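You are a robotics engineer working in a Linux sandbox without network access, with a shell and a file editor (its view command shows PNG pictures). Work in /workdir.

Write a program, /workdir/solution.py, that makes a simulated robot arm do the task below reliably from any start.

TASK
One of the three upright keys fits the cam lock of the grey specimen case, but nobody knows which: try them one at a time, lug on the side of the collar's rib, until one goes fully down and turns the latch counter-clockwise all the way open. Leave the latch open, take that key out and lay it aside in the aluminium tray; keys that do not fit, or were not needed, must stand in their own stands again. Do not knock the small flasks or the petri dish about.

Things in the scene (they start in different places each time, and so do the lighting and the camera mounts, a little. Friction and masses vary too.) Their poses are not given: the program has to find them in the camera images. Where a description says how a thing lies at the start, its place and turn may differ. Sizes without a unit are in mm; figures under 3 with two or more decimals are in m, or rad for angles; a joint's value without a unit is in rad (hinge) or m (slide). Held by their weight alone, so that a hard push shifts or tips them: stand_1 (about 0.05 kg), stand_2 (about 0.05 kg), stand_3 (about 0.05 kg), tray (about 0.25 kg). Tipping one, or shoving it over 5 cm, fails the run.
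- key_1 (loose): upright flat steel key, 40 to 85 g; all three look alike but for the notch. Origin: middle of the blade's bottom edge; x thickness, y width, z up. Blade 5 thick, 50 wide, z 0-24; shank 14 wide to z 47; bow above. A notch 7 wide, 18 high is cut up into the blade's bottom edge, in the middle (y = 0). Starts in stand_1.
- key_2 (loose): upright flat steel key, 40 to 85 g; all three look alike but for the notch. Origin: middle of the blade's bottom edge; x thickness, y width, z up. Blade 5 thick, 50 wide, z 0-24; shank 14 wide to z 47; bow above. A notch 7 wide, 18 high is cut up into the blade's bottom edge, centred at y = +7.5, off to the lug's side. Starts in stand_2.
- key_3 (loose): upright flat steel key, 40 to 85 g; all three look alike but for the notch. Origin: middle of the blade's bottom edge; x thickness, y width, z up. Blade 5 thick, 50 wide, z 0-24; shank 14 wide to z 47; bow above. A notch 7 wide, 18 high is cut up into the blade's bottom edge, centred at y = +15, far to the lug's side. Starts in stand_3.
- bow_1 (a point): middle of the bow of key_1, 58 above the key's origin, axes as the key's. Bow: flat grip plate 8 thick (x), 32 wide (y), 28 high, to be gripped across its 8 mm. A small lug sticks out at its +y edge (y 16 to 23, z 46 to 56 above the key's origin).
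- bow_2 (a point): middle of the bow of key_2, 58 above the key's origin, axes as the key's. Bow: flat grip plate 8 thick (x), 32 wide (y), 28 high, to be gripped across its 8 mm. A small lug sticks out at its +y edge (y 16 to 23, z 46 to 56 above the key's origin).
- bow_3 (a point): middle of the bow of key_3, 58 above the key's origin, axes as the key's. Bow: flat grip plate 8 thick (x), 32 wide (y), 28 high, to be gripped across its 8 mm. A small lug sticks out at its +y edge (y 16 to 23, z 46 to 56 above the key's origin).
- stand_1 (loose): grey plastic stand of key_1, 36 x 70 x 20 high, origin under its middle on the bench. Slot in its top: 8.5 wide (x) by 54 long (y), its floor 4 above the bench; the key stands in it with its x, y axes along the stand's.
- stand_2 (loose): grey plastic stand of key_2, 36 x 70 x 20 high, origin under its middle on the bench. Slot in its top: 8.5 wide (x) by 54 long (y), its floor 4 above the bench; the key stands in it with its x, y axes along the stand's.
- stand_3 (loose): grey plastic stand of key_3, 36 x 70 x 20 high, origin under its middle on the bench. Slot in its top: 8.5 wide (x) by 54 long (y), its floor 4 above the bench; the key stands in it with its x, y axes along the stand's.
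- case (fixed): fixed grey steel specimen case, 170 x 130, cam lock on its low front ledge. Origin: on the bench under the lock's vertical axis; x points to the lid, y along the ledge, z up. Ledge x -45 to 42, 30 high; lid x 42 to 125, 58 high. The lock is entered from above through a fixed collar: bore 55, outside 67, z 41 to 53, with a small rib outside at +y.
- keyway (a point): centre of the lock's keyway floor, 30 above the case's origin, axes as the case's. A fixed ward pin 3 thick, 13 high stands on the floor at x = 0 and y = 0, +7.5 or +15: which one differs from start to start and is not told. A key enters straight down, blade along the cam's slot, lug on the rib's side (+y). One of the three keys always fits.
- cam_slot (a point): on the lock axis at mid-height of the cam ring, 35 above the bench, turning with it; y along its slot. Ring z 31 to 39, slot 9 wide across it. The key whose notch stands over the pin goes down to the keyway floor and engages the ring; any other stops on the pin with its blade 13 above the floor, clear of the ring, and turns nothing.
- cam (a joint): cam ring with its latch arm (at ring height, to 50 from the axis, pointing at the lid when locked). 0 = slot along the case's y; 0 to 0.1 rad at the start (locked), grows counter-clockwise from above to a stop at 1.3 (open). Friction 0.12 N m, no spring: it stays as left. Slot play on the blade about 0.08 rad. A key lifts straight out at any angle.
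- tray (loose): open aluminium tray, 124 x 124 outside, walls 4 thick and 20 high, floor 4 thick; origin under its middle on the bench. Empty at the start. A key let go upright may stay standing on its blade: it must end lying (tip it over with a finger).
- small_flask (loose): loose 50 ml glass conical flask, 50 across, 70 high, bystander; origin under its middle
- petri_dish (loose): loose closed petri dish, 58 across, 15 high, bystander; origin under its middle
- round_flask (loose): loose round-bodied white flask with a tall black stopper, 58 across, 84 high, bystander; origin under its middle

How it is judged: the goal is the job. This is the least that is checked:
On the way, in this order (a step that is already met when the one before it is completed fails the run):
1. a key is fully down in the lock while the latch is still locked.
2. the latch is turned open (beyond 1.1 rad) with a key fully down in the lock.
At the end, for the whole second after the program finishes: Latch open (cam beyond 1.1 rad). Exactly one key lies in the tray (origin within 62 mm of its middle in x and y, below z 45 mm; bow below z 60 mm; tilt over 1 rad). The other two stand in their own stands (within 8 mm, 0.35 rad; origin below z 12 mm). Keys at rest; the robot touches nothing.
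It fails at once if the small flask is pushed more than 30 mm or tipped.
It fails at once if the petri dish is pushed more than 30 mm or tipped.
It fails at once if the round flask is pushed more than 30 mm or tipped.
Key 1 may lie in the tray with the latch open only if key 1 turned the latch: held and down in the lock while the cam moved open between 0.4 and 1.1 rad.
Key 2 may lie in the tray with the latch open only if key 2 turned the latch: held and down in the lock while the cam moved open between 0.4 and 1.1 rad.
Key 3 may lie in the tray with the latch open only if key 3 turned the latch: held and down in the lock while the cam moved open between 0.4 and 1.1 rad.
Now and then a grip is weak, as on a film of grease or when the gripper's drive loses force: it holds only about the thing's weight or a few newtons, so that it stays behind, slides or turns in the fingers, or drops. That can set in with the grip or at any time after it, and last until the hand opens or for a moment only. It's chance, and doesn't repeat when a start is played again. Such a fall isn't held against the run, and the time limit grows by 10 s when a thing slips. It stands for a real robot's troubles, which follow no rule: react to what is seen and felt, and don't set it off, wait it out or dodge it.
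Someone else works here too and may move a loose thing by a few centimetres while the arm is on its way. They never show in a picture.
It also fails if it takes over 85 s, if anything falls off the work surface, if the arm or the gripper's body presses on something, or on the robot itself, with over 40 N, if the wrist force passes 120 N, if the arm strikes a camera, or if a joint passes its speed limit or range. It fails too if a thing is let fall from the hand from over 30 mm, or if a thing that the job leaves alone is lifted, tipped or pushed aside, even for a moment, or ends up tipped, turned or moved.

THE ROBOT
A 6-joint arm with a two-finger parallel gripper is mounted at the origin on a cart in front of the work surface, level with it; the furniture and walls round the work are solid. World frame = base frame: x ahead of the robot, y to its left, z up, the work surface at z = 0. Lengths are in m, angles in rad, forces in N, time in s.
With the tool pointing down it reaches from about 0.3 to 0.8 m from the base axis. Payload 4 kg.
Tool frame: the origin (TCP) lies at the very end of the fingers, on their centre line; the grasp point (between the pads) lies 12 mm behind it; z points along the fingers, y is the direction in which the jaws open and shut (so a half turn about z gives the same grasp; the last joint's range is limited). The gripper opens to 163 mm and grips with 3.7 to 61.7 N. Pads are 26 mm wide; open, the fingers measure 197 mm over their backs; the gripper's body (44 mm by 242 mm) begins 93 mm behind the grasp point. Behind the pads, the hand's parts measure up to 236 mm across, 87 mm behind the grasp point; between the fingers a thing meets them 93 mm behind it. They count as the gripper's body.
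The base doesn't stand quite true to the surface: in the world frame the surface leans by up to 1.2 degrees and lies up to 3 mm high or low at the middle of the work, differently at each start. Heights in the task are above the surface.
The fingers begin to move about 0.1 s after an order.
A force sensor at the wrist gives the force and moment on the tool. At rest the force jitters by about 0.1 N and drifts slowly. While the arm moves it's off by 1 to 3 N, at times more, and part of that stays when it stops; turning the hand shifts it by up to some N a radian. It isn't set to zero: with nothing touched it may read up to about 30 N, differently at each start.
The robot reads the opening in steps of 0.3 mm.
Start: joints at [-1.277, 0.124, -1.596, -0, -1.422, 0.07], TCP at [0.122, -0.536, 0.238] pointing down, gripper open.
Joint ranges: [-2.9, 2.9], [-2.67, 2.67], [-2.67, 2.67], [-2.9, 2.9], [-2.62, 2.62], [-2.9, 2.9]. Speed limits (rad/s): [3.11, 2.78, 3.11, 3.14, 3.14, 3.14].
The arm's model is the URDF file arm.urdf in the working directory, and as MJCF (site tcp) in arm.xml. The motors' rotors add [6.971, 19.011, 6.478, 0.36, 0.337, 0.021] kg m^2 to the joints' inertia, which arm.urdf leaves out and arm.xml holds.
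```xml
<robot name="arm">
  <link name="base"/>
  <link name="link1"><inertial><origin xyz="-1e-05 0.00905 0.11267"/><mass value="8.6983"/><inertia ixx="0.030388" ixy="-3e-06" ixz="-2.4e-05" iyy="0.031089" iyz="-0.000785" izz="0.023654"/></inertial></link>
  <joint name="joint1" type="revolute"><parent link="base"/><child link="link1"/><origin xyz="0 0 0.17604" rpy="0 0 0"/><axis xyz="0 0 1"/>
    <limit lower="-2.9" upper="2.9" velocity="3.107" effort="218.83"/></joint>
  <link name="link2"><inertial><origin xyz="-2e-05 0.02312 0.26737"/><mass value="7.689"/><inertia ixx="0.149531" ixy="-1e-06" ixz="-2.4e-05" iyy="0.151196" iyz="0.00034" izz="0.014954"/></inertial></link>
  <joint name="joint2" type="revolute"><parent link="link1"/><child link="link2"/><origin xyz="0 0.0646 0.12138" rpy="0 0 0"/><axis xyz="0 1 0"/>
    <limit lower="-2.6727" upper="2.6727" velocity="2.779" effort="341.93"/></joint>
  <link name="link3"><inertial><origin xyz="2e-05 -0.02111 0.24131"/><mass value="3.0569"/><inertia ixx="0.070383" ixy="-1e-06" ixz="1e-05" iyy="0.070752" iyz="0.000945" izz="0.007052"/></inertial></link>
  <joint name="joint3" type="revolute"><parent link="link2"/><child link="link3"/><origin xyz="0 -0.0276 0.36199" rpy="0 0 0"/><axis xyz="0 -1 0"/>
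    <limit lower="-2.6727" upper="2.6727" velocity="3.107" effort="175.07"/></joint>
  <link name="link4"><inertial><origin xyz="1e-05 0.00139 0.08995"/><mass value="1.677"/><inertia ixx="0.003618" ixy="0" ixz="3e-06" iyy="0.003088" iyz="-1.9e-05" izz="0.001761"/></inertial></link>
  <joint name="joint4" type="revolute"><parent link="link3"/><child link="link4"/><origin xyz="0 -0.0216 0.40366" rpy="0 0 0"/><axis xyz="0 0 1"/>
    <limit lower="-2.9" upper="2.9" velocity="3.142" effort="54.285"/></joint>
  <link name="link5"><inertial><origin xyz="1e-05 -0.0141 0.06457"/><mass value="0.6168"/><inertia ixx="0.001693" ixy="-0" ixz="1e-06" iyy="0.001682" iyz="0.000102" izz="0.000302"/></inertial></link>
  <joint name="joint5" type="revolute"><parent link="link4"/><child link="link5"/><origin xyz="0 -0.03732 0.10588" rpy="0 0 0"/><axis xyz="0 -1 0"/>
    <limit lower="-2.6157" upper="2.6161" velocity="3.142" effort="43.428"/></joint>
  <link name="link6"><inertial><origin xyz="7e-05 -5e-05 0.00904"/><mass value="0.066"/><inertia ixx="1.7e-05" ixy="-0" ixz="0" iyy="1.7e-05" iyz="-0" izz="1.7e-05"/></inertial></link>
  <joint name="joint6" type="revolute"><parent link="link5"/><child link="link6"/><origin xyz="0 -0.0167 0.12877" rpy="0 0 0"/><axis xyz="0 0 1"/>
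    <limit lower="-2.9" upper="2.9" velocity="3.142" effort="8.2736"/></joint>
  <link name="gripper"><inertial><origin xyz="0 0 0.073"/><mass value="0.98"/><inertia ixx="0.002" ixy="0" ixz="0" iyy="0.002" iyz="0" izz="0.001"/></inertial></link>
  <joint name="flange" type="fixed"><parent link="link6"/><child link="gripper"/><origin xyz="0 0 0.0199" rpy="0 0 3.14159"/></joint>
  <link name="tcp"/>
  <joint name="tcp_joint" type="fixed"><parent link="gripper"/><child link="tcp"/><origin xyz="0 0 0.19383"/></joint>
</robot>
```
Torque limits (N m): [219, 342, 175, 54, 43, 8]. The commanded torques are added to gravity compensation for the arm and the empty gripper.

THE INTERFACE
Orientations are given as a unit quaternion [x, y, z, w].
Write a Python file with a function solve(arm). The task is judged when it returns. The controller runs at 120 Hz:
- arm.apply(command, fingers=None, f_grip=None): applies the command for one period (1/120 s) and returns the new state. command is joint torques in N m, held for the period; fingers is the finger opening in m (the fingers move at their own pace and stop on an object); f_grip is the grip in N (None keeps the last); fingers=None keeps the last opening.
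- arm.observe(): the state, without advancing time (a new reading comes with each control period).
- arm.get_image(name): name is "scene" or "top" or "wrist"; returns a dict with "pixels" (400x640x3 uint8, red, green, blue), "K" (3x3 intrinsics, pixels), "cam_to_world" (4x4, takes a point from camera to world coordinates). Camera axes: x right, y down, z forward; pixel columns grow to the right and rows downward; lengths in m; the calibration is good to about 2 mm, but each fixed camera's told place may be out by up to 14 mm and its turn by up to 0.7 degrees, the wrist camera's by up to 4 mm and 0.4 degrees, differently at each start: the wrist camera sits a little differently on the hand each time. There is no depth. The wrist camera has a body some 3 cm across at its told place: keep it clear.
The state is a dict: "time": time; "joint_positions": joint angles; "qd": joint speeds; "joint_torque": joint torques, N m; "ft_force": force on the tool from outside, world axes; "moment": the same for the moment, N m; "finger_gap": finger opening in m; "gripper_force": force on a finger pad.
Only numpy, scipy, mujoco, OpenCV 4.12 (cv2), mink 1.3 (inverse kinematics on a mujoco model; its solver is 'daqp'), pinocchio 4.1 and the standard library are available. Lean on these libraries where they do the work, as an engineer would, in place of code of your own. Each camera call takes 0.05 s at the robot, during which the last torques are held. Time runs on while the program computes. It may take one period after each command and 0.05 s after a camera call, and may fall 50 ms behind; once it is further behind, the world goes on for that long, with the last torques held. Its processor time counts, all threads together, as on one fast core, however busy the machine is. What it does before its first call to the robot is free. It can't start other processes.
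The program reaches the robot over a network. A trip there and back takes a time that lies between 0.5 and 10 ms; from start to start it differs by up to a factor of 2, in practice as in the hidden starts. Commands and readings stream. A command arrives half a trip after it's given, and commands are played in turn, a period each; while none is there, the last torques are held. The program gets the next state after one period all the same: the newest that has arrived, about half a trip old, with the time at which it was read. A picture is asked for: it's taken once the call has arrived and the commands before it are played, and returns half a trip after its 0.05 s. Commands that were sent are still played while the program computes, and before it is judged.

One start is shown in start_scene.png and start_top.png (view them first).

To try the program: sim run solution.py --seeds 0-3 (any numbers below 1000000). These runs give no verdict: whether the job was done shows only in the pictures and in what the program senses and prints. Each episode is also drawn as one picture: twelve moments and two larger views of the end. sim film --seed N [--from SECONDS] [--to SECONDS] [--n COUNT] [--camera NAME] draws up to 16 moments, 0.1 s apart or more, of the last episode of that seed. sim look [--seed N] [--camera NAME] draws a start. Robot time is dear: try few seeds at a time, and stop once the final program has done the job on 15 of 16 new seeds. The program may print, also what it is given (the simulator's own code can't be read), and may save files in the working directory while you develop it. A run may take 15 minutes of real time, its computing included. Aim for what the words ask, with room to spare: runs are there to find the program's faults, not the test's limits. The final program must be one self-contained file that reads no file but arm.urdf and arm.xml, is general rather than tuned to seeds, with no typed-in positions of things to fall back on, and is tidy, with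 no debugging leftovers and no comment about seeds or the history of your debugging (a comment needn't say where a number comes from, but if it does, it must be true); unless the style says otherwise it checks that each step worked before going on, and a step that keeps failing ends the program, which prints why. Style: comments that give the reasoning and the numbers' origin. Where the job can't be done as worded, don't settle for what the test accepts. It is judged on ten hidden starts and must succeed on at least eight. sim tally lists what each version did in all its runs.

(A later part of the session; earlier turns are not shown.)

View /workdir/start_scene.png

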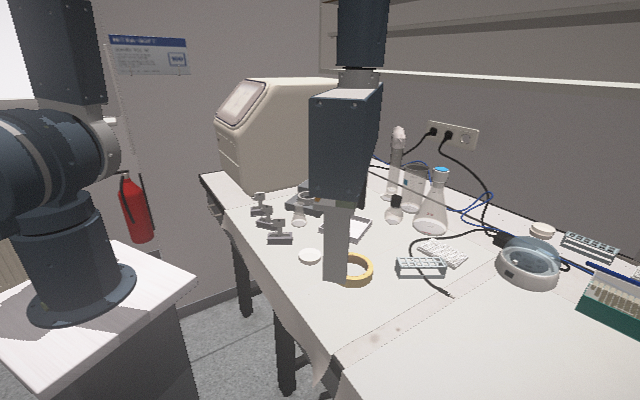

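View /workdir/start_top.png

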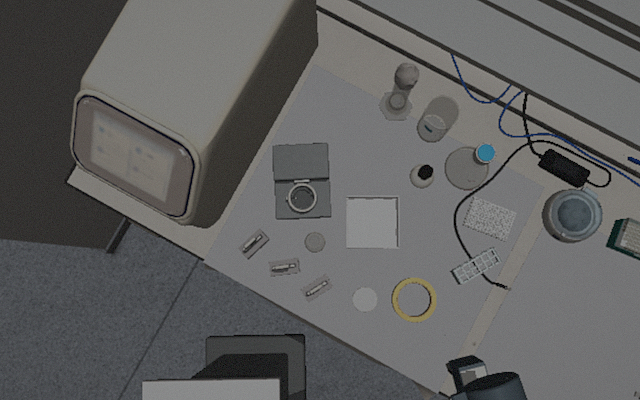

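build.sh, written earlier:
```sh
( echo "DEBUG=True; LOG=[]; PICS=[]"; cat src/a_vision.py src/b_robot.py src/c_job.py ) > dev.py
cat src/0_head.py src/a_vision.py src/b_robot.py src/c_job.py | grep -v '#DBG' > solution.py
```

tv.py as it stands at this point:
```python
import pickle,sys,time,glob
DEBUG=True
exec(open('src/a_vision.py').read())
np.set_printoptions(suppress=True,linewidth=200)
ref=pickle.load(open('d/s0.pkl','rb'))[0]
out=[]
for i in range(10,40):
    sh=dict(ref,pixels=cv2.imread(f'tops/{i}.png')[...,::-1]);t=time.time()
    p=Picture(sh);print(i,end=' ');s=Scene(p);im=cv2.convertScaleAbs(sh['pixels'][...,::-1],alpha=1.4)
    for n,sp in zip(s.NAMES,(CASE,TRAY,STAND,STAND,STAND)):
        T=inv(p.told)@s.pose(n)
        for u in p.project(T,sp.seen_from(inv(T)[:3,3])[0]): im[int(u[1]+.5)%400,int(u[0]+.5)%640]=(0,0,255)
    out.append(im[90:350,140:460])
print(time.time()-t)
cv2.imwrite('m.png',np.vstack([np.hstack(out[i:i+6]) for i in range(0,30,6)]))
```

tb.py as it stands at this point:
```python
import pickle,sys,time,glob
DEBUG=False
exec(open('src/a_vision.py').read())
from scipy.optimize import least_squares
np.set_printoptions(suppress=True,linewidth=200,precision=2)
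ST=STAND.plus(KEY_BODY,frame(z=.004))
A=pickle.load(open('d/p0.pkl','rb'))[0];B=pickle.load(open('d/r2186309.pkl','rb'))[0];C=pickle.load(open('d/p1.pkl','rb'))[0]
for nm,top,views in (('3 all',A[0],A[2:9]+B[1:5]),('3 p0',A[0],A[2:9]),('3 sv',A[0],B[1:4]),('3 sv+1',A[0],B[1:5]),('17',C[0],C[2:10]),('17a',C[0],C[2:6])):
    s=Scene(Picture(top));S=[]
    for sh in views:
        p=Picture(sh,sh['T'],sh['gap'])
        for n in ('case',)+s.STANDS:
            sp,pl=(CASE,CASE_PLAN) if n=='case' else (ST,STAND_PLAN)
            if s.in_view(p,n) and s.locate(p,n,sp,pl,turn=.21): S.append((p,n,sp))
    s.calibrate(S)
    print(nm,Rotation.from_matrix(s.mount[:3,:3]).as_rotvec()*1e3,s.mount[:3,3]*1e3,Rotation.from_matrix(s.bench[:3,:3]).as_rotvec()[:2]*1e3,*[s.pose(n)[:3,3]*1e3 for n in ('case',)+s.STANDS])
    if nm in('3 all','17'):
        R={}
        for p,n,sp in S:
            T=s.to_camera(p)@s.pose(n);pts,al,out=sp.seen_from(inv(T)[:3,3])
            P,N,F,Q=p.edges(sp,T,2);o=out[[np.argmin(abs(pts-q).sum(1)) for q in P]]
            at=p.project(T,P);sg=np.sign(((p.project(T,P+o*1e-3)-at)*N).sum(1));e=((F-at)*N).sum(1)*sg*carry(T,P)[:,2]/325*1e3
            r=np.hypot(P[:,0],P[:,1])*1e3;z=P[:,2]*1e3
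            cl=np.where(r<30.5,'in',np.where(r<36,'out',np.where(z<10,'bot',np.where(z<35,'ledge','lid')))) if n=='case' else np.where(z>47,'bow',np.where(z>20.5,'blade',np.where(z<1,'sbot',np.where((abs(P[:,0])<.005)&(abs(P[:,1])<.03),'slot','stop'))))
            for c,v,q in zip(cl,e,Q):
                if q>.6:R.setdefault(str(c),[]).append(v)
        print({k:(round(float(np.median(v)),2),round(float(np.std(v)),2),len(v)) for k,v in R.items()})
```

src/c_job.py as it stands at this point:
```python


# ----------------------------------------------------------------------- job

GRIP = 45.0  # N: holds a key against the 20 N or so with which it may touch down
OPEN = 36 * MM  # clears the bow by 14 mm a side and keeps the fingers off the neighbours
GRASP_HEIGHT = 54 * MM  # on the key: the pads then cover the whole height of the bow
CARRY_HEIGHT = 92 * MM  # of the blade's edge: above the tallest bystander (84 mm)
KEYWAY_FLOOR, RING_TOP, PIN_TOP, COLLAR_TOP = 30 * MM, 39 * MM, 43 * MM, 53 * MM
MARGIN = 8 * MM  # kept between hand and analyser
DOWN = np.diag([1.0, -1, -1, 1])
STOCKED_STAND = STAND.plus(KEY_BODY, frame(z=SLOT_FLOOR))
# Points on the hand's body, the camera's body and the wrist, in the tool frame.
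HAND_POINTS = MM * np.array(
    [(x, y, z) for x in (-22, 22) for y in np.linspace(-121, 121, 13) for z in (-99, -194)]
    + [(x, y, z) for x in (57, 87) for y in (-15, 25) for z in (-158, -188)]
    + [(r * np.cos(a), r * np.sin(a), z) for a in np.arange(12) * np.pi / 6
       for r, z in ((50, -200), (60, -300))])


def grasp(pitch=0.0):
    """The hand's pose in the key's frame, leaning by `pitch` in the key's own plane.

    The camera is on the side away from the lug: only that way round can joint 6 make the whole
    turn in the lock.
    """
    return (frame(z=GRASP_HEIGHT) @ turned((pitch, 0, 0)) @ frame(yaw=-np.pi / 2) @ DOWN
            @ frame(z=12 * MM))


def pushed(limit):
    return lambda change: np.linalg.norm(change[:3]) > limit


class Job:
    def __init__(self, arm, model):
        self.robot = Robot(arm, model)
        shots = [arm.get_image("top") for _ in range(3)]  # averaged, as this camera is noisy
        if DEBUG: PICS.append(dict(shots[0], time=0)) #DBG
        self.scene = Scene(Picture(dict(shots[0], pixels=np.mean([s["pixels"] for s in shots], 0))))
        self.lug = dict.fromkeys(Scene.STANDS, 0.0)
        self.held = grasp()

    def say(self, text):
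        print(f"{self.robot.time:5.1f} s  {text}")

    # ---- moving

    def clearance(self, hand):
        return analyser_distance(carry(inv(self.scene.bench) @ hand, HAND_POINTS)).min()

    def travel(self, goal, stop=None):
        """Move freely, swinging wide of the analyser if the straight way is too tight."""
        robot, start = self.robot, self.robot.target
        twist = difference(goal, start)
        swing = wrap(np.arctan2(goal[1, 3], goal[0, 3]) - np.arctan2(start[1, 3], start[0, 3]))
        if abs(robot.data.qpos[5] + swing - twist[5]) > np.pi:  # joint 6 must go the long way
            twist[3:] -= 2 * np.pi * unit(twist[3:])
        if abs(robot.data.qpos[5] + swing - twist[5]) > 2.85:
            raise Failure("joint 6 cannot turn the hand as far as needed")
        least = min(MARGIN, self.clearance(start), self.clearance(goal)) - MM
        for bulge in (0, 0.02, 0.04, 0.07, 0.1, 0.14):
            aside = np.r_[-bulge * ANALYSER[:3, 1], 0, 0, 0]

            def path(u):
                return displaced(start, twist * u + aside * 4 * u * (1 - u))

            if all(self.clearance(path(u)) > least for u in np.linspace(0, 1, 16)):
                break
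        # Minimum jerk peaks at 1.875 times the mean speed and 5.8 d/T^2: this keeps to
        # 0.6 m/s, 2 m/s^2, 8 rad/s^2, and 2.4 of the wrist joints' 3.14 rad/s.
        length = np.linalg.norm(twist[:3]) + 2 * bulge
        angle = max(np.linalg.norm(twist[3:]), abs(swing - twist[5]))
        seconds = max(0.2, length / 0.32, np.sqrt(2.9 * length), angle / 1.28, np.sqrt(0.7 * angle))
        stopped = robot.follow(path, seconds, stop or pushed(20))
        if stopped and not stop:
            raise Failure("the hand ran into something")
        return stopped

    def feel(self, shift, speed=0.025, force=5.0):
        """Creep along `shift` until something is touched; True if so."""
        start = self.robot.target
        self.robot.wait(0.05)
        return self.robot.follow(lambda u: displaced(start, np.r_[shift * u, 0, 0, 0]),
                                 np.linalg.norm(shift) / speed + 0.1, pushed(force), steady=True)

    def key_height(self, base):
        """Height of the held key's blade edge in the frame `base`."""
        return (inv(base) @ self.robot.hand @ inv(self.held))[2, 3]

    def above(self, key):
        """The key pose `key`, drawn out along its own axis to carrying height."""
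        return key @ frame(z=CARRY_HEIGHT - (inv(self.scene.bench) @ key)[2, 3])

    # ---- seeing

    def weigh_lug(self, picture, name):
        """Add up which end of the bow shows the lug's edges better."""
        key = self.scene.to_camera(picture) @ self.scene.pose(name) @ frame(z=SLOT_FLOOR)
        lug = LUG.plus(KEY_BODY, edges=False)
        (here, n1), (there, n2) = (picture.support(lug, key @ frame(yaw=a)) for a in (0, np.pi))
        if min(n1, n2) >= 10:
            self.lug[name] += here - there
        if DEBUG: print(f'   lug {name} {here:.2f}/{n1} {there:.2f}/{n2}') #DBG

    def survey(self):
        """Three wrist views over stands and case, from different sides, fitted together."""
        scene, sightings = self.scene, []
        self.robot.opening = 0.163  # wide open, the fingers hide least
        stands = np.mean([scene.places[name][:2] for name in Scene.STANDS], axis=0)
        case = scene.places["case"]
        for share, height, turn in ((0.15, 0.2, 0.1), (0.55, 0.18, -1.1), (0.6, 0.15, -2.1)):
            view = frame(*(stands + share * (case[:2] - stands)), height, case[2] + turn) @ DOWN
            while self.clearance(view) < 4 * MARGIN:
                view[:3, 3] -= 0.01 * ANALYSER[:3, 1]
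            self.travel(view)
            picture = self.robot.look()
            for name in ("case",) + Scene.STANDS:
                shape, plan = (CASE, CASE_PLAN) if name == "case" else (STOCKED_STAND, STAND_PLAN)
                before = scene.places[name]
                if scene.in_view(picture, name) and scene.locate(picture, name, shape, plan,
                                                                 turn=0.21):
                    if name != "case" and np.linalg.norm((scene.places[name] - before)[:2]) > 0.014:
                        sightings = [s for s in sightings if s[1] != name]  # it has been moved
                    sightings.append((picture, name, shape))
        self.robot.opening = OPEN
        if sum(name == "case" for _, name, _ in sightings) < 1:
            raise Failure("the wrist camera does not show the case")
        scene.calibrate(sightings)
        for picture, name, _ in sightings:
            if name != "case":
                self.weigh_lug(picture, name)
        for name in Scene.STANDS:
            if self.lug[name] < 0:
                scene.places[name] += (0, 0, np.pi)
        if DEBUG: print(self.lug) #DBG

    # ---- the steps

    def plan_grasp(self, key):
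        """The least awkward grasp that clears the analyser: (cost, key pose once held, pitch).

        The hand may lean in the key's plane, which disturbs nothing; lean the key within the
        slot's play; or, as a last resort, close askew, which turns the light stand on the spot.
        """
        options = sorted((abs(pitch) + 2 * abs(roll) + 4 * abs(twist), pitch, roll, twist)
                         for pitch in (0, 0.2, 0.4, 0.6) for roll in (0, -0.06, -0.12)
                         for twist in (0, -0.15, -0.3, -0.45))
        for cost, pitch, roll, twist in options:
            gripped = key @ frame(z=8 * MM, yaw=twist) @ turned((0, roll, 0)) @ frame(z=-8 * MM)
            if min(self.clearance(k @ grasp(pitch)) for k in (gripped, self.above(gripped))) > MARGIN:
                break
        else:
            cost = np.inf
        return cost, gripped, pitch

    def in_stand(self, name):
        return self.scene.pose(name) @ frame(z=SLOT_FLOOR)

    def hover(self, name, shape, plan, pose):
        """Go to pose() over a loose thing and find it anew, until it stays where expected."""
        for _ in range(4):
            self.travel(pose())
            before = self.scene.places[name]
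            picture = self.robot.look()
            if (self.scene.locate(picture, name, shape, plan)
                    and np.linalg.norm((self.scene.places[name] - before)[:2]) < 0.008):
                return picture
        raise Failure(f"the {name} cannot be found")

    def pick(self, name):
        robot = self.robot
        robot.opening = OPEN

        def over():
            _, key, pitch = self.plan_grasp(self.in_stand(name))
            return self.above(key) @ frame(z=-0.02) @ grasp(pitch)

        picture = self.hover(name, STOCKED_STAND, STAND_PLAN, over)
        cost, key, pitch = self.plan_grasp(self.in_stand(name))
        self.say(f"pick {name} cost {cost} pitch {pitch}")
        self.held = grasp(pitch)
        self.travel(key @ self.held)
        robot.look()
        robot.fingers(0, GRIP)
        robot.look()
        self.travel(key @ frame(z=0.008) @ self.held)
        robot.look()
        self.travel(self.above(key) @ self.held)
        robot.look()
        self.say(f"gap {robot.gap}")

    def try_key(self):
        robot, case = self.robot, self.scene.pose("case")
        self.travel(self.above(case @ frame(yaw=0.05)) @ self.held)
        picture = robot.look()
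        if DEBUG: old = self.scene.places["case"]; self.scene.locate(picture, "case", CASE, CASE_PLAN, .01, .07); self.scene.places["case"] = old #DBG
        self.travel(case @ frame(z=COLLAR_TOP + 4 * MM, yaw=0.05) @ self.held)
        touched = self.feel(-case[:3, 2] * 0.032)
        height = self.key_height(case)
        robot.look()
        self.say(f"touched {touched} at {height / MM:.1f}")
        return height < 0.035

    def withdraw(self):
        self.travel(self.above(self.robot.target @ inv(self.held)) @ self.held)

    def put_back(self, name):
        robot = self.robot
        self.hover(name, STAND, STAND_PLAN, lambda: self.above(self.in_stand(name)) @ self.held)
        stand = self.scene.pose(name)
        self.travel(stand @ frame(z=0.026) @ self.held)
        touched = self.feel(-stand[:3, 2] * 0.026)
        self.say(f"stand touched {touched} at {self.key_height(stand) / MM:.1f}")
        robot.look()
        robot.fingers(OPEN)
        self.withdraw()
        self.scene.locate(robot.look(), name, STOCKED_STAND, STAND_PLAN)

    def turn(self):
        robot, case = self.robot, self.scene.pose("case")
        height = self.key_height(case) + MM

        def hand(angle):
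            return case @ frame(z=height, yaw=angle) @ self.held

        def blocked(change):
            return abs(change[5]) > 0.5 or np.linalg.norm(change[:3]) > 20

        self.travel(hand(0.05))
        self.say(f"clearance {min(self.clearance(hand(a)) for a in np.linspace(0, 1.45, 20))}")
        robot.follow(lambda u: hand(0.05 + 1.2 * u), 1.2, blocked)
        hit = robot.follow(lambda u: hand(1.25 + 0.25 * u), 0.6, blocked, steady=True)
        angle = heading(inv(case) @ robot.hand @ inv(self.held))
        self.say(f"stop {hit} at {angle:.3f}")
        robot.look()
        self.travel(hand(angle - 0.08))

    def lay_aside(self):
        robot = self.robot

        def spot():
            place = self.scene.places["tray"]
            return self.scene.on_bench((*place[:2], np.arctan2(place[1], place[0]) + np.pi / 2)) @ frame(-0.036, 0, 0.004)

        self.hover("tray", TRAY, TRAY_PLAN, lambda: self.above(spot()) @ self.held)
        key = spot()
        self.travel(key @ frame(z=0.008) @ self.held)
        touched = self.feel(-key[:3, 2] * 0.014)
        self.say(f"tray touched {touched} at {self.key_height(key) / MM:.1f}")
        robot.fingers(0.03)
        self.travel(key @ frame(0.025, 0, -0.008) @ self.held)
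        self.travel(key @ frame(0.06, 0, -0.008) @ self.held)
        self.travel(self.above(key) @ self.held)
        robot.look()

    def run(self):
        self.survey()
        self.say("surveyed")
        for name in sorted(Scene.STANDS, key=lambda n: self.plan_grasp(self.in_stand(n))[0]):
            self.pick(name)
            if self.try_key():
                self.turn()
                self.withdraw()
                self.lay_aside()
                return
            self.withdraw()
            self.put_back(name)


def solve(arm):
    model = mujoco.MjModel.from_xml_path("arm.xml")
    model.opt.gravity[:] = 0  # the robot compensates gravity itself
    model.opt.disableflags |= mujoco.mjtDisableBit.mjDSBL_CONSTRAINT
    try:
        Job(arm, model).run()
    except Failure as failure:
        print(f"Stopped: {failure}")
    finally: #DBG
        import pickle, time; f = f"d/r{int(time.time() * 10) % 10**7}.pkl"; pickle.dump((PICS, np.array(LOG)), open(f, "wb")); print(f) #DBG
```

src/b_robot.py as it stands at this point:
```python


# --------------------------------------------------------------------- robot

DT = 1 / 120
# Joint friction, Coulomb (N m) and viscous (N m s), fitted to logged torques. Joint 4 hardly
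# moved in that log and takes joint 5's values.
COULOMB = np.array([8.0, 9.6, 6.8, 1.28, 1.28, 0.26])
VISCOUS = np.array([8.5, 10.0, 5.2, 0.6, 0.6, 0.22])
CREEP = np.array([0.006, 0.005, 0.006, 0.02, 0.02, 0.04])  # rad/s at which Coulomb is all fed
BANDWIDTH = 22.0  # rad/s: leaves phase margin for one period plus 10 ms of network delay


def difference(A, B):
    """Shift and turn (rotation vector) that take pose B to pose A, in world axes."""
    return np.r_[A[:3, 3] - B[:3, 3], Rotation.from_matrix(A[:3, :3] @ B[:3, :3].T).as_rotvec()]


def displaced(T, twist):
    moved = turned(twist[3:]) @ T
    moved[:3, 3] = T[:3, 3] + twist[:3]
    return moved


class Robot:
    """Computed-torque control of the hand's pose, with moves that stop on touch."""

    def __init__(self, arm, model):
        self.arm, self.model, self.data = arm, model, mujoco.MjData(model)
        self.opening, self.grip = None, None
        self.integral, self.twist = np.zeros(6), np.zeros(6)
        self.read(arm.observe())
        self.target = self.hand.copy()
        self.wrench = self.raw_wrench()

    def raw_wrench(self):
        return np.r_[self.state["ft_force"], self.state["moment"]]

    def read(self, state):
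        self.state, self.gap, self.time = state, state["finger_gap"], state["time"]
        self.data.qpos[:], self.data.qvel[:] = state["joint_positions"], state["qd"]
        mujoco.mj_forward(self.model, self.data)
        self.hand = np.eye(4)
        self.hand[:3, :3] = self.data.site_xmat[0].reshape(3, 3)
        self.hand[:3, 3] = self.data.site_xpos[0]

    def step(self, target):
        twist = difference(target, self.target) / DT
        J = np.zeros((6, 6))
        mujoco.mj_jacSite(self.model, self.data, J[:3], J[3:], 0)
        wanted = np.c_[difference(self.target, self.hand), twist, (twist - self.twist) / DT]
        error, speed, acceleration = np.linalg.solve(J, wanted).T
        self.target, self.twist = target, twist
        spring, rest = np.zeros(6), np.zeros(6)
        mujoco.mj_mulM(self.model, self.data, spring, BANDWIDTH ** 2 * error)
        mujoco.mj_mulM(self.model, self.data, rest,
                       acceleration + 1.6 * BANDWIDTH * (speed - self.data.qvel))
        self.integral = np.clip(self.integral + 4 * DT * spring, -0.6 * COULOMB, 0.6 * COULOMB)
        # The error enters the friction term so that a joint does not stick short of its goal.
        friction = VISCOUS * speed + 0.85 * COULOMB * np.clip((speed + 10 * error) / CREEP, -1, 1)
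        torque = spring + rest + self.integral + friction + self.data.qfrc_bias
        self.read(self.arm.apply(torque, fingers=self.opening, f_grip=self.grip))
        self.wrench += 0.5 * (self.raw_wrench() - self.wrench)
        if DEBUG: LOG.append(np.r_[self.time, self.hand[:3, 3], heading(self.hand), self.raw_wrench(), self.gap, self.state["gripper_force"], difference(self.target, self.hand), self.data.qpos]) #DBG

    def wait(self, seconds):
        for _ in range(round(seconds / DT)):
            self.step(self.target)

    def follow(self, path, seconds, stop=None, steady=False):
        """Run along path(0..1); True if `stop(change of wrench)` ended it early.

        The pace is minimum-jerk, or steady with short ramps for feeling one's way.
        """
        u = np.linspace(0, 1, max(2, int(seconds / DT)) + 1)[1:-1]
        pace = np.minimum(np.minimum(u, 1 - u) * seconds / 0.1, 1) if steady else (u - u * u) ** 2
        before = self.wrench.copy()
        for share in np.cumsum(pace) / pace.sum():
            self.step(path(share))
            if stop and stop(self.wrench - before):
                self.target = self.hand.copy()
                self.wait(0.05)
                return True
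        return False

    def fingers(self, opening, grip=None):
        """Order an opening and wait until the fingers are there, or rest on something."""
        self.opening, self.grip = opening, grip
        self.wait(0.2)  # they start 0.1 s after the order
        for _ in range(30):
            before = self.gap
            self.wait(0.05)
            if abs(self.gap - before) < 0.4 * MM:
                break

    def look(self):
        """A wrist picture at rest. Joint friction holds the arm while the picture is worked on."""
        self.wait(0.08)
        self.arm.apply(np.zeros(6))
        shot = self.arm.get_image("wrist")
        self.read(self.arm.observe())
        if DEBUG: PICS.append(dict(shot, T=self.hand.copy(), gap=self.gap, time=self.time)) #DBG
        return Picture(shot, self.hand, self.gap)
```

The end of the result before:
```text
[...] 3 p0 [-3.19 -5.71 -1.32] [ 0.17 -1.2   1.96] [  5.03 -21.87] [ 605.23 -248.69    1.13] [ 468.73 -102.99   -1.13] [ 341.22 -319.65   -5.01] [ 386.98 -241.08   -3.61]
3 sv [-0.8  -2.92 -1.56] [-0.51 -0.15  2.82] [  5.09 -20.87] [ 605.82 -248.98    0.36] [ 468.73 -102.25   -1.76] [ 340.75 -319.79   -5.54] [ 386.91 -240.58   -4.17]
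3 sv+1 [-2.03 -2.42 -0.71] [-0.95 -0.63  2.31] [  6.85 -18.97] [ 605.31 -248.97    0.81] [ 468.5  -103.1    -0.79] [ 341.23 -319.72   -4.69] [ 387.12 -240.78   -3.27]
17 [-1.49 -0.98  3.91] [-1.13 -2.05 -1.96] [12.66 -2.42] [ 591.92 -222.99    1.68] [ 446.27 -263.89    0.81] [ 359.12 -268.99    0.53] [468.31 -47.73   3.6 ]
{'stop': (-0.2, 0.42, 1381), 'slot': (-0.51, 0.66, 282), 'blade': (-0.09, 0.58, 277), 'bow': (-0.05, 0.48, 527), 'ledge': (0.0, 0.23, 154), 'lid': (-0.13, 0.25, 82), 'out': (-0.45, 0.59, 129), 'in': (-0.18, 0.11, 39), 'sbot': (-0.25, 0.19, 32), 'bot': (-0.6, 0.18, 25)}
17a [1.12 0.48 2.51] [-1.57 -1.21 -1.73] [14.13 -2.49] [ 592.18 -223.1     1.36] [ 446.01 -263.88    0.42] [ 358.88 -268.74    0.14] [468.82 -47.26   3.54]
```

```bash
cd /workdir; sed -i 's/^STAND = Shape.*/STAND = Shape().box((-17.6, -34.6, 0), (17.6, 34.6, 20), 1.5, step=2).rim(4, 26.7, 20, step=4)/' src/a_vision.py; cat > th.py <<'E'
import pickle,sys
DEBUG=False
exec(open('src/a_vision.py').read());exec(open('src/b_robot.py').read());exec(open('src/c_job.py').read())
np.set_printoptions(suppress=True,linewidth=200,precision=2)
P,L=pickle.load(open('d/r2186309.pkl','rb'))
mount=turned(np.array([0.11,-2.55,-1.43])*1e-3,np.array([-0.86,0.16,2.27])*1e-3)
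TIP=Shape().edge((-1,-24.3,.7),(1,-24.3,.7),(0,-1,0),(0,0,-1),.7,step=1)
FAR=Shape().edge((-1.5,13.5,69.5),(1.5,13.5,69.5),(0,1,0),(0,0,1),2.5,step=1)
for sh in P[5:]:
    if sh['gap']>.01: continue
    p=Picture(sh);T=mount@inv(p.told)@sh['T']@inv(grasp())
    o=[]
    for s in(TIP,FAR):
        pts,n,f,q=p.edges(s,T,6);o+=[(f-p.project(T,pts))[:,1],q]
    print(round(sh['time'],1),*o)
E
python th.py
```

```text
6.3 [0.53 0.53] [0.99 0.99] [1.4  1.65 1.55] [0.84 1.   0.97]
6.7 [-1.73 -1.77] [0.97 0.99] [1.48 1.67 1.59] [0.84 1.   0.97]
7.3 [0.11 0.05] [0.64 0.74] [1.89 1.94 1.9 ] [0.94 0.94 0.93]
8.2 [-0.08 -0.11] [0.94 0.98] [1.57 1.59 1.38] [0.99 0.99 0.96]
9.6 [1.12 1.21] [0.98 0.9 ] [2.54 2.54 2.54] [1. 1. 1.]
10.9 [3.88 3.92] [0.58 0.52] [-1.04 -1.04 -1.07] [0.94 0.93 0.94]
12.1 [-1.92 -1.87] [0.93 0.97] [-1.38 -1.34 -1.35] [0.99 0.99 0.99]
15.2 [1.14 1.16] [0.97 0.99] [2.41 2.61 2.27] [0.86 1.   0.73]
15.5 [-0.93 -0.95] [0.9  0.89] [2.39 2.6  2.25] [0.85 1.   0.73]
16.1 [0.79 0.75] [0.74 0.67] [1.94 1.96 1.98] [0.89 0.9  0.85]
17.2 [0.63 0.7 ] [0.98 0.94] [1.66 1.65 1.64] [0.99 1.   1.  ]
18.9 [2.03 2.09] [0.98 0.96] [2.06 2.11 2.12] [0.82 0.89 0.84]
20.8 [-3.18 -3.11] [0.86 0.85] [1.97 1.86 1.65] [0.89 0.81 0.99]
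22.4 [1.09 0.99] [1.   0.73] [1.65 1.68 1.66] [1. 1. 1.]
22.9 [0.91 0.97] [0.93 0.91] [1.66 1.68 1.66] [1. 1. 1.]
```

```bash
cd /workdir; python - <<'E'
import pickle,numpy as np
P,L=pickle.load(open('d/r2186309.pkl','rb'))
k=np.where(abs(np.diff(L[:,12]))>1.5)[0]
for i in k: print(L[i+1,[0,3,11,12]].round(4))
E
python - <<'E'
s=open('/workdir/src/c_job.py').read()
i=s.index('    # ---- the steps'); j=s.index('def solve')
s=s[:i]+'''    def ends(self, picture, key, window):
        """Where the blade's tip and the bow's top corner show: pixels off the model, and how
        clearly. Between the fingers the key is seen edge-on, so only these ends tell its place.
        """
        to_camera, result = self.scene.to_camera(picture) @ key, []
        picture.free[:] = 1  # the ends show through the slit between the fingers
        for end in (BLADE_TIP, BOW_CORNER):
            points, normal, found, clear = picture.edges(end, to_camera, window)
            offsets = ((found - picture.project(to_camera, points)) * normal).sum(1)
            result.append((np.median(offsets), np.median(clear)) if len(points) else (0, 0))
        return np.array(result).T

    def slipped(self, picture, tip=True):
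        """Whether the key has moved in the fingers since it was gripped."""
        offset, clear = self.ends(picture, picture.hand @ inv(self.held), 5)
        moved = (abs(offset - (0, self.corner)) > (2.0, 1.3)) | (clear < 0.1)
        if DEBUG: print(f'   {self.robot.time:.1f} ends', (offset - (0, self.corner)).round(1), clear.round(2), tip, self.robot.weak) #DBG
        return moved[1] or (tip and moved[0])

    # ---- holding a key

    def close_on(self, key, pitch):
        """Grip the key that stands at pose `key`; False if the grip is not a sound one."""
        robot = self.robot
        self.held, self.pitch = grasp(pitch), pitch
        robot.fingers(0, GRIP)
        robot.weak = False
        robot.wait(0.05)
        picture = robot.look()
        self.corner = self.ends(picture, picture.hand @ inv(self.held), 4)[0, 1]
        if DEBUG: print(f'   {self.robot.time:.1f} corner {self.corner:.1f} gap {robot.gap:.4f}', robot.weak) #DBG
        return abs(robot.gap - BOW_THICKNESS) < 1.2 * MM and not robot.weak

    def comes_along(self):
        """Lift a few millimetres, with the fingers still round the bow, and see if the key follows."""
        robot, start = self.robot, self.robot.target
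        self.travel(start @ inv(self.held) @ frame(z=6 * MM) @ self.held)
        if not self.slipped(robot.look(), tip=False) and not robot.weak:
            return True
        self.travel(start)
        return False

    def withdraw(self):
        """Draw the key, or the empty hand, straight up to carrying height."""
        self.travel(self.above(self.robot.target @ inv(self.held)) @ self.held)

    def regrip(self, pitch=0.0):
        """Stand the key on the case's lid, let go and take it anew.

        On its flat blade the key rights itself, so after a slip only its place along the blade
        is unknown, and that the camera sees well.
        """
        robot = self.robot
        key = self.scene.pose("case") @ frame(0.058, -0.015, LID_TOP)
        self.say("gripping the key anew on the lid")
        self.travel(self.above(key) @ self.held)
        self.feel(-key[:3, 2] * (CARRY_HEIGHT - LID_TOP + 6 * MM), speed=0.03)
        for _ in range(4):
            robot.fingers(CAGE)  # close enough to catch the key while it settles
            robot.wait(0.15)
            robot.fingers(OPEN)
            self.travel(key @ grasp(pitch))
            picture = robot.look()
            shifts = np.arange(-20, 20.1, 1) * MM
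            seen = [self.ends(picture, key @ frame(y=y), 2) for y in shifts]
            best = np.argmax([np.prod(clear * np.exp(-(offset / 2) ** 2)) for offset, clear in seen])
            if DEBUG: print('   lid', shifts[best], seen[best].round(2).tolist()) #DBG
            key = key @ frame(y=shifts[best])
            key = key @ frame(y=fit([(picture, BLADE_TIP.plus(BOW_CORNER), lambda y: self.scene.to_camera(picture) @ key @ frame(y=y[0]))], [0], [0.01], (2, 2))[0])
            self.travel(key @ grasp(pitch))
            if self.close_on(key, pitch) and self.comes_along():
                self.withdraw()
                return
        raise Failure("the key cannot be gripped firmly on the lid")

    def grip_is_sound(self, picture):
        if self.robot.gap < 3 * MM:
            raise Failure("dropped")
        return not self.slipped(picture) and not self.robot.weak

    # ---- the steps

    def plan_grasp(self, name, twists=(0, -0.15, -0.3, -0.45)):
        """The least awkward grasp that clears the analyser: (cost, key pose once held, pitch).

        The hand may lean the key within the slot's play (roll); lean in the key's plane (pitch),
        which costs a regrip before the lock; or, as a last resort, close askew (twist), which
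        turns the light stand on the spot.
        """
        options = sorted(((pitch > 0) / 4 + pitch - 2 * roll - 8 * twist, pitch, roll, twist)
                         for pitch in (0, 0.2, 0.4, 0.6) for roll in (0, -0.04, -0.08, -0.12)
                         for twist in twists)
        for cost, pitch, roll, twist in options:
            key = self.in_stand(name) @ frame(yaw=twist) @ rolled(roll, 8 * MM)
            if min(self.clearance(k @ grasp(pitch)) for k in (key, self.above(key))) > MARGIN:
                return cost, key, pitch
        return np.inf, key, pitch

    def in_stand(self, name):
        return self.scene.pose(name) @ frame(z=SLOT_FLOOR)

    def hover(self, name, shape, plan, pose):
        """Go to pose() over a loose thing and find it anew, until it stays where expected."""
        for attempt in range(4):
            self.travel(pose())
            before = self.scene.places[name]
            picture = self.robot.look()
            if (self.scene.locate(picture, name, shape, plan, reach=0.055 + 0.015 * attempt)
                    and np.linalg.norm((self.scene.places[name] - before)[:2]) < 0.008):
                return picture
        raise Failure(f"the {name} cannot be found")

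    def still_there(self, picture, name, shape):
        share, _ = picture.support(shape, self.scene.to_camera(picture) @ self.scene.pose(name))
        if DEBUG: print(f'   {self.robot.time:.1f} still {name} {share:.2f}') #DBG
        return share > 0.3

    def pick(self, name):
        robot = self.robot

        def over():
            cost, key, pitch = self.plan_grasp(name)
            if cost == np.inf:
                raise Failure(f"the analyser leaves the hand no room at {name}")
            return key @ frame(z=0.06) @ grasp(pitch)

        for _ in range(4):
            robot.opening = OPEN
            if robot.hand[2, 3] > 0.12:
                self.travel(displaced(over(), np.r_[0, 0, 0.02, 0, 0, 0]))
            self.hover(name, STOCKED_STAND, STAND_PLAN, over)
            cost, key, pitch = self.plan_grasp(name)
            self.say(f"taking the key from {name}")
            if DEBUG: print('   plan', cost, pitch, Rotation.from_matrix((inv(self.in_stand(name)) @ key)[:3, :3]).as_rotvec().round(2), self.clearance(key @ grasp(pitch))) #DBG
            self.travel(over())
            if (not self.travel(key @ grasp(pitch), pushed(8))
                    and self.still_there(robot.look(), name, STOCKED_STAND)
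                    and self.close_on(key, pitch) and self.comes_along()):
                self.withdraw()
                return
            robot.fingers(OPEN)
            self.travel(key @ frame(z=0.06) @ grasp(pitch))
        raise Failure(f"the key in {name} cannot be gripped firmly")

    def lower_into_lock(self, key):
        """Lower the key, lined up as `key`, until it stops; the height of its blade there."""
        case, robot = self.scene.pose("case"), self.robot
        self.travel(key @ frame(z=COLLAR_TOP + 4 * MM) @ self.held)
        # Pause just below the pin's top: a key that slides in the fingers gives no push back.
        for depth in (PIN_TOP - 3 * MM, KEYWAY_FLOOR - 3 * MM):
            if self.feel(-case[:3, 2] * (self.key_height(case) - depth)):
                return self.key_height(case)
            if self.slipped(robot.look(), tip=False) or robot.weak:
                break
        return None

    def leave_lock(self):
        """Lift the key out, closing the fingers anew if it does not come along."""
        for _ in range(3):
            if self.comes_along():
                break
            self.robot.fingers(CAGE)
            self.close_on(None, 0)
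            self.doubt = True
        self.withdraw()

    def try_key(self):
        """True once the key has opened the latch, False if it stops on the ward pin."""
        robot = self.robot
        # The slot starts at 0 to 0.1 rad. If the key lands on the ring or collar: (x, y, yaw) to try.
        nudges = [(0, 0, 0.05), (0, 0, 0.01), (0, 0, 0.09), (1.2, 0, 0.05), (-1.2, 0, 0.05),
                  (0, 1.2, 0.05), (0, -1.2, 0.05)]
        for _ in range(10):
            if self.pitch or self.doubt:
                self.regrip()
                self.doubt = False
            x, y, yaw = nudges[0]
            key = self.scene.pose("case") @ frame(x * MM, y * MM, 0, yaw + self.cam)
            self.travel(self.above(key) @ self.held)
            if not self.grip_is_sound(robot.look()):
                self.doubt = True
                continue
            height = self.lower_into_lock(key)
            self.say(f"height {height}")
            if height and height < KEYWAY_FLOOR + 4 * MM and self.turn(yaw + self.cam):
                self.leave_lock()
                return True
            self.leave_lock()
            if not height or not self.grip_is_sound(robot.look()):
                self.doubt = True
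            elif abs(height - PIN_TOP) < 2 * MM and not self.doubt:
                self.say("it stops on the pin")
                return False
            else:
                nudges.append(nudges.pop(0))
        raise Failure("the key neither enters the lock nor stops on the pin")

    def turn(self, start):
        """Turn the key that is down in the lock until the latch meets its stop."""
        robot, case = self.robot, self.scene.pose("case")
        height = self.key_height(case) + 0.5 * MM

        def hand(angle, roll):
            return case @ frame(z=height, yaw=angle) @ rolled(roll, 5 * MM) @ self.held

        def blocked(change):
            return abs(change[5]) > 0.45 or np.linalg.norm(change[:3]) > 20

        def sweep(a, b, seconds, **how):
            return robot.follow(lambda u: hand(a + (b - a) * u, roll), seconds, blocked, **how)

        # Near the analyser the key is leant in the slot, just enough for the hand to pass.
        for roll in np.arange(0, -0.19, -0.02):
            if min(self.clearance(hand(a, roll)) for a in np.linspace(0, 1.5, 16)) > MARGIN - 2 * MM:
                break
        else:
            raise Failure("the analyser leaves the hand no room to turn the key")
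        if DEBUG: print('   turn roll', roll) #DBG
        for _ in range(3):
            self.travel(hand(start, roll))
            hit = sweep(start, 1.25, 1.2) or sweep(1.25, 1.52, 0.65, steady=True)
            angle = heading(inv(case) @ robot.hand @ inv(self.held))
            if DEBUG: print(f'   stop {hit} {angle:.3f} gap {robot.gap:.4f}') #DBG
            firm = abs(robot.gap - BOW_THICKNESS) < 1.2 * MM
            if hit and firm and angle > LATCH_STOP:
                self.travel(hand(angle - 0.09, roll))  # back to the middle of the slot's play
                self.say("the latch is at its stop")
                return True
            if firm and not hit:
                self.travel(hand(start, roll))
                return False
            start = min(angle, 1.25) - 0.1
            self.travel(hand(start, roll))
            robot.fingers(OPEN)
            self.close_on(None, 0)
        raise Failure("the latch does not turn to its stop")

    def put_back(self, name):
        robot = self.robot

        def slot():
            cost, key, pitch = self.plan_grasp(name, twists=(0, -0.04))
            if cost == np.inf:
                raise Failure(f"the analyser leaves the hand no room at {name}")
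            if pitch > self.pitch or self.doubt:
                self.regrip(pitch)
                self.doubt = False
            return key

        for _ in range(5):
            picture = self.hover(name, STAND, STAND_PLAN, lambda: self.above(slot()) @ self.held)
            if not self.grip_is_sound(picture):
                self.doubt = True
                continue
            key = slot()
            self.travel(key @ frame(z=21 * MM) @ self.held)
            touched = self.feel(-key[:3, 2] * 25 * MM)
            depth, picture = self.key_height(key), robot.look()
            if DEBUG: print(f'   stand {touched} {depth / MM:.1f}') #DBG
            if depth < 4 * MM and self.still_there(picture, name, STAND.plus(KEY, frame(z=SLOT_FLOOR), edges=False)) and (touched and not self.slipped(picture, tip=False)):
                robot.fingers(OPEN)
                self.withdraw()
                if not self.scene.locate(robot.look(), name, STOCKED_STAND, STAND_PLAN, 0.01, 0.14):
                    raise Failure(f"the key does not stand in {name}")
                self.say(f"the key is back in {name}")
                return
            self.withdraw()
        raise Failure(f"the key does not go into {name}")

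    def lay_aside(self):
        robot = self.robot

        def spot():
            x, y, _ = self.scene.places["tray"]
            return self.scene.on_bench((x, y, np.arctan2(y, x) + np.pi / 2)) @ frame(-0.034, 0, TRAY_FLOOR)

        self.grip_is_sound(self.hover("tray", TRAY, TRAY_PLAN, lambda: self.above(spot()) @ self.held))
        key = spot()
        self.travel(key @ frame(z=0.008) @ self.held)
        touched = self.feel(-key[:3, 2] * 0.014)
        self.still_there(robot.look(), "tray", TRAY)
        self.say(f"tray touched {touched} at {self.key_height(key) / MM:.1f}")
        robot.fingers(0.03)
        self.travel(key @ frame(0.025, 0, -0.008) @ self.held)
        self.travel(key @ frame(0.06, 0, -0.008) @ self.held)
        self.travel(self.above(key) @ self.held)
        robot.look()

    def run(self):
        self.survey()
        # A key that is awkward to reach comes last: it is then only taken if it is the right one.
        for name in sorted(Scene.STANDS, key=lambda n: self.plan_grasp(n)[0]):
            self.pick(name)
            if self.try_key():
                self.lay_aside()
                self.say("done")
                return
            self.put_back(name)
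        raise Failure("none of the three keys went down")


'''+s[j:]
s=s.replace("        self.held = grasp()\n","        self.held, self.pitch, self.corner, self.doubt, self.cam = grasp(), 0.0, 0.0, False, 0.0\n")
s=s.replace("MARGIN = 8","""LID_TOP, TRAY_FLOOR, BOW_THICKNESS, LATCH_STOP = 58 * MM, 4 * MM, 8 * MM, 1.3
CAGE = 14 * MM
BLADE_TIP = Shape().edge((-1, -23.9, 0.7), (1, -23.9, 0.7), (0, -1, 0), (0, 0, -1), 0.7, step=1)
BOW_CORNER = Shape().edge((-1.5, 15.5, 71.5), (1.5, 15.5, 71.5), (0, 1, 0), (0, 0, 1), 0.5, step=1)
MARGIN = 8""")
s=s.replace("def pushed(",'''def rolled(angle, height):
    """A key leant across its thickness, about the line `height` above its blade's edge."""
    return frame(z=height) @ turned((0, angle, 0)) @ frame(z=-height)


def pushed(''')
open('/workdir/src/c_job.py','w').write(s)
s=open('/workdir/src/b_robot.py').read()
s=s.replace("        self.opening, self.grip = None, None\n","        self.opening, self.grip = None, None\n        self.weak = False\n")
s=s.replace("        if DEBUG: LOG","        if self.opening == 0 and self.state[\"gripper_force\"] < 0.5 * self.grip:\n            self.weak = True\n        if DEBUG: LOG")
s=s.replace("self.opening, self.grip = opening, grip","self.opening, self.grip = opening, grip or self.grip")
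open('/workdir/src/b_robot.py','w').write(s)
E
cat > ev.py <<'E'
import pickle,numpy as np,sys
for f in sys.argv[1:]:
    P,L=pickle.load(open(f,'rb')); g=(L[:,11]<.0095); o=[]
    st=np.where(g,np.where(L[:,11]<.006,3,np.where(L[:,12]>38,1,2)),0)
    k=np.r_[0,np.where(np.diff(st))[0]+1,len(st)-1]
    for a,b in zip(k,k[1:]):
        if st[a] and b-a>6:o.append(f"{['','firm','WEAK','EMPTY'][st[a]]} {L[a,0]:.1f}-{L[b,0]:.1f}"+(f"({np.median(L[a:b,12]):.1f}N)" if st[a]==2 else ''))
    print(f,'; '.join(o))
E
sh build.sh; sim run dev.py --seeds 10-13 | tee out.txt | grep -v "lug \|score"; python ev.py $(grep -o 'd/r.*pkl' out.txt)
```

```text
[6.15000e+00 4.31000e-02 7.90000e-03 4.48195e+01]
[6.94170e+00 9.91000e-02 7.90000e-03 3.37287e+01]
[6.95000e+00 1.01600e-01 7.90000e-03 2.52985e+01]
[6.95830e+00 1.04100e-01 7.90000e-03 1.89681e+01]
[6.96670e+00 1.06500e-01 7.90000e-03 1.51114e+01]
[6.97500e+00 1.08800e-01 7.90000e-03 1.28928e+01]
[9.39170e+00 7.87000e-02 7.90000e-03 4.50902e+01]
[1.21917e+01 5.22000e-02 7.90000e-03 6.54450e+00]
[1.22e+01 5.22e-02 8.60e-03 0.00e+00]
[1.50000e+01 3.95000e-02 7.90000e-03 4.47551e+01]
[2.38167e+01 4.22000e-02 7.90000e-03 3.37394e+01]
[2.38250e+01 4.20000e-02 7.90000e-03 2.53115e+01]
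[2.38333e+01 4.18000e-02 7.90000e-03 1.89826e+01]
[2.38417e+01 4.16000e-02 7.90000e-03 1.42276e+01]
[2.38500e+01 4.14000e-02 7.90000e-03 1.12396e+01]
[2.38583e+01 4.12000e-02 7.90000e-03 9.53500e+00]
[2.39583e+01 3.89000e-02 7.90000e-03 4.50411e+01]
[2.41167e+01 3.89000e-02 7.90000e-03 5.87760e+00]
[2.4125e+01 3.8900e-02 8.6000e-03 0.0000e+00]
seed 10: ran (28.63 s, 1.04 s of it while the program computed)
  peaks (forces smoothed over 0.04 s; joint_speed as a share of its limit): {'wrist_N': 6.48, 'joint_speed': 0.76}
  printed:
    case 0.71; tray 0.56; stand A 0.68; stand B 0.64; stand C 0.6; next 0.32
    calib [-1.1 -2.1 -2.5 -3.6  2.   1.1 -0.5  8.8 13.6] [('A', np.float32(0.81)), ('B', np.float32(0.78)), ('C', np.float32(0.85)), ('e', np.float32(0.96)), ('A', np.float32(0.75)), ('B', np.float32(0.76)), ('e', np.float32(0.93)), ('A', np.float32(0.76)), ('C', np.float32(0.74))]
    {'stand A': np.float32(1.4517199), 'stand B': np.float32(1.472076), 'stand C': np.float32(0.7887647)}
      5.9 s  taking the key from stand A
       plan 0.0 0 [-0. -0. -0.] 0.10290032490745268
       6.7 still stand A 0.86
       7.2 corner -0.3 gap 0.0079 False
       7.5 ends [ 0.5 -0. ] [0.97 0.99] False False
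       9.0 ends [-0.6 -0. ] [0.86 0.99] True False
     10.0 s  height 0.04315234554486968
       10.4 ends [ 3. -0.] [0.89 0.99] False False
       10.8 ends [-0.6 -0. ] [0.8  0.99] True False
     10.8 s  it stops on the pin
       11.8 ends [-0.6  0.1] [0.58 0.86] True False
       stand True 0.3
       13.4 still stand A 0.97
       13.4 ends [-1.5 -0. ] [0.97 0.99] False False
     14.5 s  the key is back in stand A
     15.5 s  taking the key from stand B
       plan 0.0 0 [ 0. -0.  0.] 0.2569889746531536
       16.3 still stand B 0.85
       16.8 corner 0.0 gap 0.0079 False
       17.1 ends [0.5 0. ] [0.97 0.92] False False
       18.7 ends [-0.1 -0.2] [0.88 0.96] True False
       20.0 ends [-1.3 -0.2] [0.97 0.97] False False
     20.5 s  height 0.029994227786491662
       turn roll 0.0
       stop True 1.404 gap 0.0079
     22.6 s  the latch is at its stop
       22.9 ends [1.3 0. ] [0.91 0.94] False False
       24.6 ends [0.4 0.1] [0.97 0.31] True False
       25.7 still tray 0.86
     25.7 s  tray touched True at 0.2
     27.3 s  done
    d/r2190893.pkl
seed 11: ran (19.66 s, 1.16 s of it while the program computed)
  peaks (forces smoothed over 0.04 s; joint_speed as a share of its limit): {'wrist_N': 7.23, 'joint_speed': 0.76}
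  printed:
    case 0.73; tray 0.57; stand A 0.76; stand B 0.71; stand C 0.7; next 0.29
    calib [-4.   5.9  2.  -1.   1.2  4.7 -4.2 -7.5 -6.4] [('e', np.float32(0.94)), ('A', np.float32(0.92)), ('B', np.float32(0.77)), ('C', np.float32(0.77)), ('e', np.float32(0.96)), ('A', np.float32(0.95)), ('B', np.float32(0.83)), ('C', np.float32(0.81)), ('e', np.float32(0.95)), ('A', np.float32(0.95)), ('C', np.float32(0.84))]
    {'stand A': np.float32(0.3836105), 'stand B': np.float32(0.16220674), 'stand C': np.float32(0.43472138)}
      6.4 s  taking the key from stand A
       plan 0.0 0 [-0.  0. -0.] 0.14689516608693215
       7.1 still stand A 0.80
       7.7 corner -0.5 gap 0.0079 False
       8.0 ends [-0.1  0. ] [0.96 0.9 ] False False
       9.6 ends [-0.2  0.1] [0.46 0.58] True False
       10.9 ends [2.1 0. ] [0.92 0.59] False False
     11.4 s  height 0.030364967471402486
       turn roll 0.0
       stop True 1.400 gap 0.0079
     13.4 s  the latch is at its stop
       13.8 ends [-3.6  0.2] [0.92 0.99] False False
       15.6 ends [-0.4  0.2] [0.96 0.99] True False
       16.7 still tray 0.62
     16.7 s  tray touched True at 0.1
     18.4 s  done
    d/r2190674.pkl
seed 12: ran (41.53 s, 1.13 s of it while the program computed)
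  peaks (forces smoothed over 0.04 s; joint_speed as a share of its limit): {'wrist_N': 6.54, 'joint_speed': 0.76}
  printed:
    case 0.63; tray 0.64; stand A 0.71; stand B 0.7; stand C 0.69; next 0.29
    calib [ -0.2  -3.1  -2.5  -1.2  -0.5  -0.1  -0.1 -13.1 -19.2] [('e', np.float32(0.9)), ('A', np.float32(0.76)), ('B', np.float32(0.88)), ('C', np.float32(0.85)), ('e', np.float32(0.93)), ('A', np.float32(0.78)), ('B', np.float32(0.82)), ('C', np.float32(0.85)), ('e', np.float32(0.93)), ('A', np.float32(0.86)), ('B', np.float32(0.79)), ('C', np.float32(0.91))]
    {'stand A': np.float32(1.3214145), 'stand B': 0.0, 'stand C': np.float32(0.81127816)}
      6.0 s  taking the key from stand A
       plan 0.0 0 [ 0. -0.  0.] 0.19975570862203834
       6.7 still stand A 0.84
       7.3 corner -0.3 gap 0.0079 False
       7.6 ends [ 1.7 -0. ] [0.98 0.99] False False
       8.9 ends [0.4 0.1] [0.68 0.99] True False
     10.0 s  height 0.04175911799058309
       10.3 ends [ 3.4 -0. ] [0.93 0.99] False False
       10.8 ends [ 0.5 -0. ] [0.82 0.99] True False
     10.8 s  it stops on the pin
       11.6 ends [ 0.5 -0. ] [0.62 0.99] True False
       stand True 0.2
       13.2 still stand A 0.92
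       13.2 ends [-0.5 -0. ] [0.96 0.99] False False
     14.3 s  the key is back in stand A
     15.1 s  taking the key from stand C
       plan 0.0 0 [ 0. -0.  0.] 0.15867511827983127
       15.8 still stand C 0.87
       16.4 corner 1.3 gap 0.0079 False
       16.7 ends [2.4 0. ] [0.99 0.8 ] False False
       17.9 ends [1.4 0. ] [0.66 0.79] True False
     18.9 s  height 0.04228922967330059
       19.2 ends [3.5 0. ] [0.97 0.8 ] False False
       19.7 ends [1.4 0. ] [0.63 0.78] True False
     19.7 s  it stops on the pin
       20.4 ends [1.4 0.2] [0.55 0.99] True False
       stand True 0.1
       21.9 still stand C 0.95
       21.9 ends [0.3 0. ] [0.98 0.78] False False
     23.0 s  the key is back in stand C
     24.1 s  taking the key from stand B
       plan 0.69 0.2 [ 0.   -0.12  0.  ] 0.010952761473355666
       24.8 still stand B 0.78
       25.4 corner -1.3 gap 0.0079 False
       25.7 ends [-1. -0.] [0.7  0.99] False False
     26.2 s  gripping the key anew on the lid
       lid -0.001 [[-0.52, 0.57], [0.9, 0.86]]
       30.4 corner 1.4 gap 0.0079 False
       30.8 ends [0.4 0. ] [0.97 0.88] False False
       31.6 ends [ 1.5 -0.4] [0.45 0.99] True False
       32.9 ends [ 1.  -0.7] [0.78 0.99] False False
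     33.4 s  height 0.030771078846378856
       turn roll 0.0
       stop True 1.405 gap 0.0079
     35.4 s  the latch is at its stop
       35.8 ends [ 0.4 -0.7] [0.98 0.99] False False
       37.5 ends [ 0.3 -0.7] [0.98 0.99] True False
       38.5 still tray 0.66
     38.5 s  tray touched True at 1.1
     40.2 s  done
    d/r2191207.pkl
seed 13: ran (32.12 s, 0.93 s of it while the program computed)
  peaks (forces smoothed over 0.04 s; joint_speed as a share of its limit): {'wrist_N': 5.91, 'joint_speed': 0.76}; upsets: ['tray was moved 32 mm at 3.9 s']
  printed:
    case 0.67; tray 0.54; stand A 0.7; stand B 0.65; stand C 0.63; next 0.32
    calib [ 1.1  4.3 -1.5  0.   0.3 -0.3  0.4  1.8 10.4] [('A', np.float32(0.81)), ('C', np.float32(0.76)), ('e', np.float32(0.93)), ('A', np.float32(0.86)), ('B', np.float32(0.77)), ('C', np.float32(0.8)), ('e', np.float32(0.94)), ('A', np.float32(0.91)), ('C', np.float32(0.8))]
    {'stand A': np.float32(0.41517937), 'stand B': np.float32(0.54993683), 'stand C': np.float32(0.5772604)}
      6.6 s  taking the key from stand A
       plan 0.0 0 [-0. -0.  0.] 0.09787377186278756
       7.4 still stand A 0.89
       7.9 corner 1.2 gap 0.0079 False
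       8.2 ends [-0.2 -0. ] [0.86 0.99] False False
       10.0 ends [ 0.9 -0.1] [0.44 0.99] True False
     11.0 s  height 0.04261652139961619
       11.3 ends [ 0.1 -0.1] [0.93 0.99] False False
       11.8 ends [ 0.7 -0.1] [0.56 0.99] True False
     11.8 s  it stops on the pin
       13.1 ends [0.9 0. ] [0.76 0.99] True False
       stand True 0.1
       14.6 still stand A 0.89
       14.6 ends [-1.9  0. ] [0.9  0.99] False False
     15.7 s  the key is back in stand A
     16.8 s  taking the key from stand B
       plan 0.0 0 [-0. -0.  0.] 0.1892343974751623
       17.5 still stand B 0.88
       18.0 corner 0.6 gap 0.0079 False
       18.4 ends [0.8 0. ] [0.97 0.96] False False
       19.8 ends [ 0.1 -0.3] [0.58 0.96] True False
       21.1 ends [-1.5 -0.4] [0.96 0.99] False False
     21.6 s  height 0.02992304867973069
       turn roll 0.0
       stop True 0.824 gap 0.0079
       23.8 corner 1.5 gap 0.0079 False
       stop True 1.402 gap 0.0079
     25.9 s  the latch is at its stop
       26.2 ends [0.  0.1] [0.7  0.95] False False
       28.1 ends [0.9 0.1] [0.94 0.95] True False
       29.2 still tray 0.84
     29.2 s  tray touched True at -0.3
     30.8 s  done
    d/r2191023.pkl
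seed 10 drawn, picture: /workdir/pics/film_12_10.png
seed 11 drawn, picture: /workdir/pics/film_12_11.png
seed 12 drawn, picture: /workdir/pics/film_12_12.png
seed 13 drawn, picture: /workdir/pics/film_12_13.png
4 run
d/r2190893.pkl firm 7.0-13.5; firm 16.6-25.8
d/r2190674.pkl firm 7.4-16.8
d/r2191207.pkl firm 7.0-13.3; firm 16.1-22.1; firm 25.1-28.4; firm 30.2-38.6
d/r2191023.pkl firm 7.7-14.7; firm 17.8-22.9; firm 23.6-29.3
```

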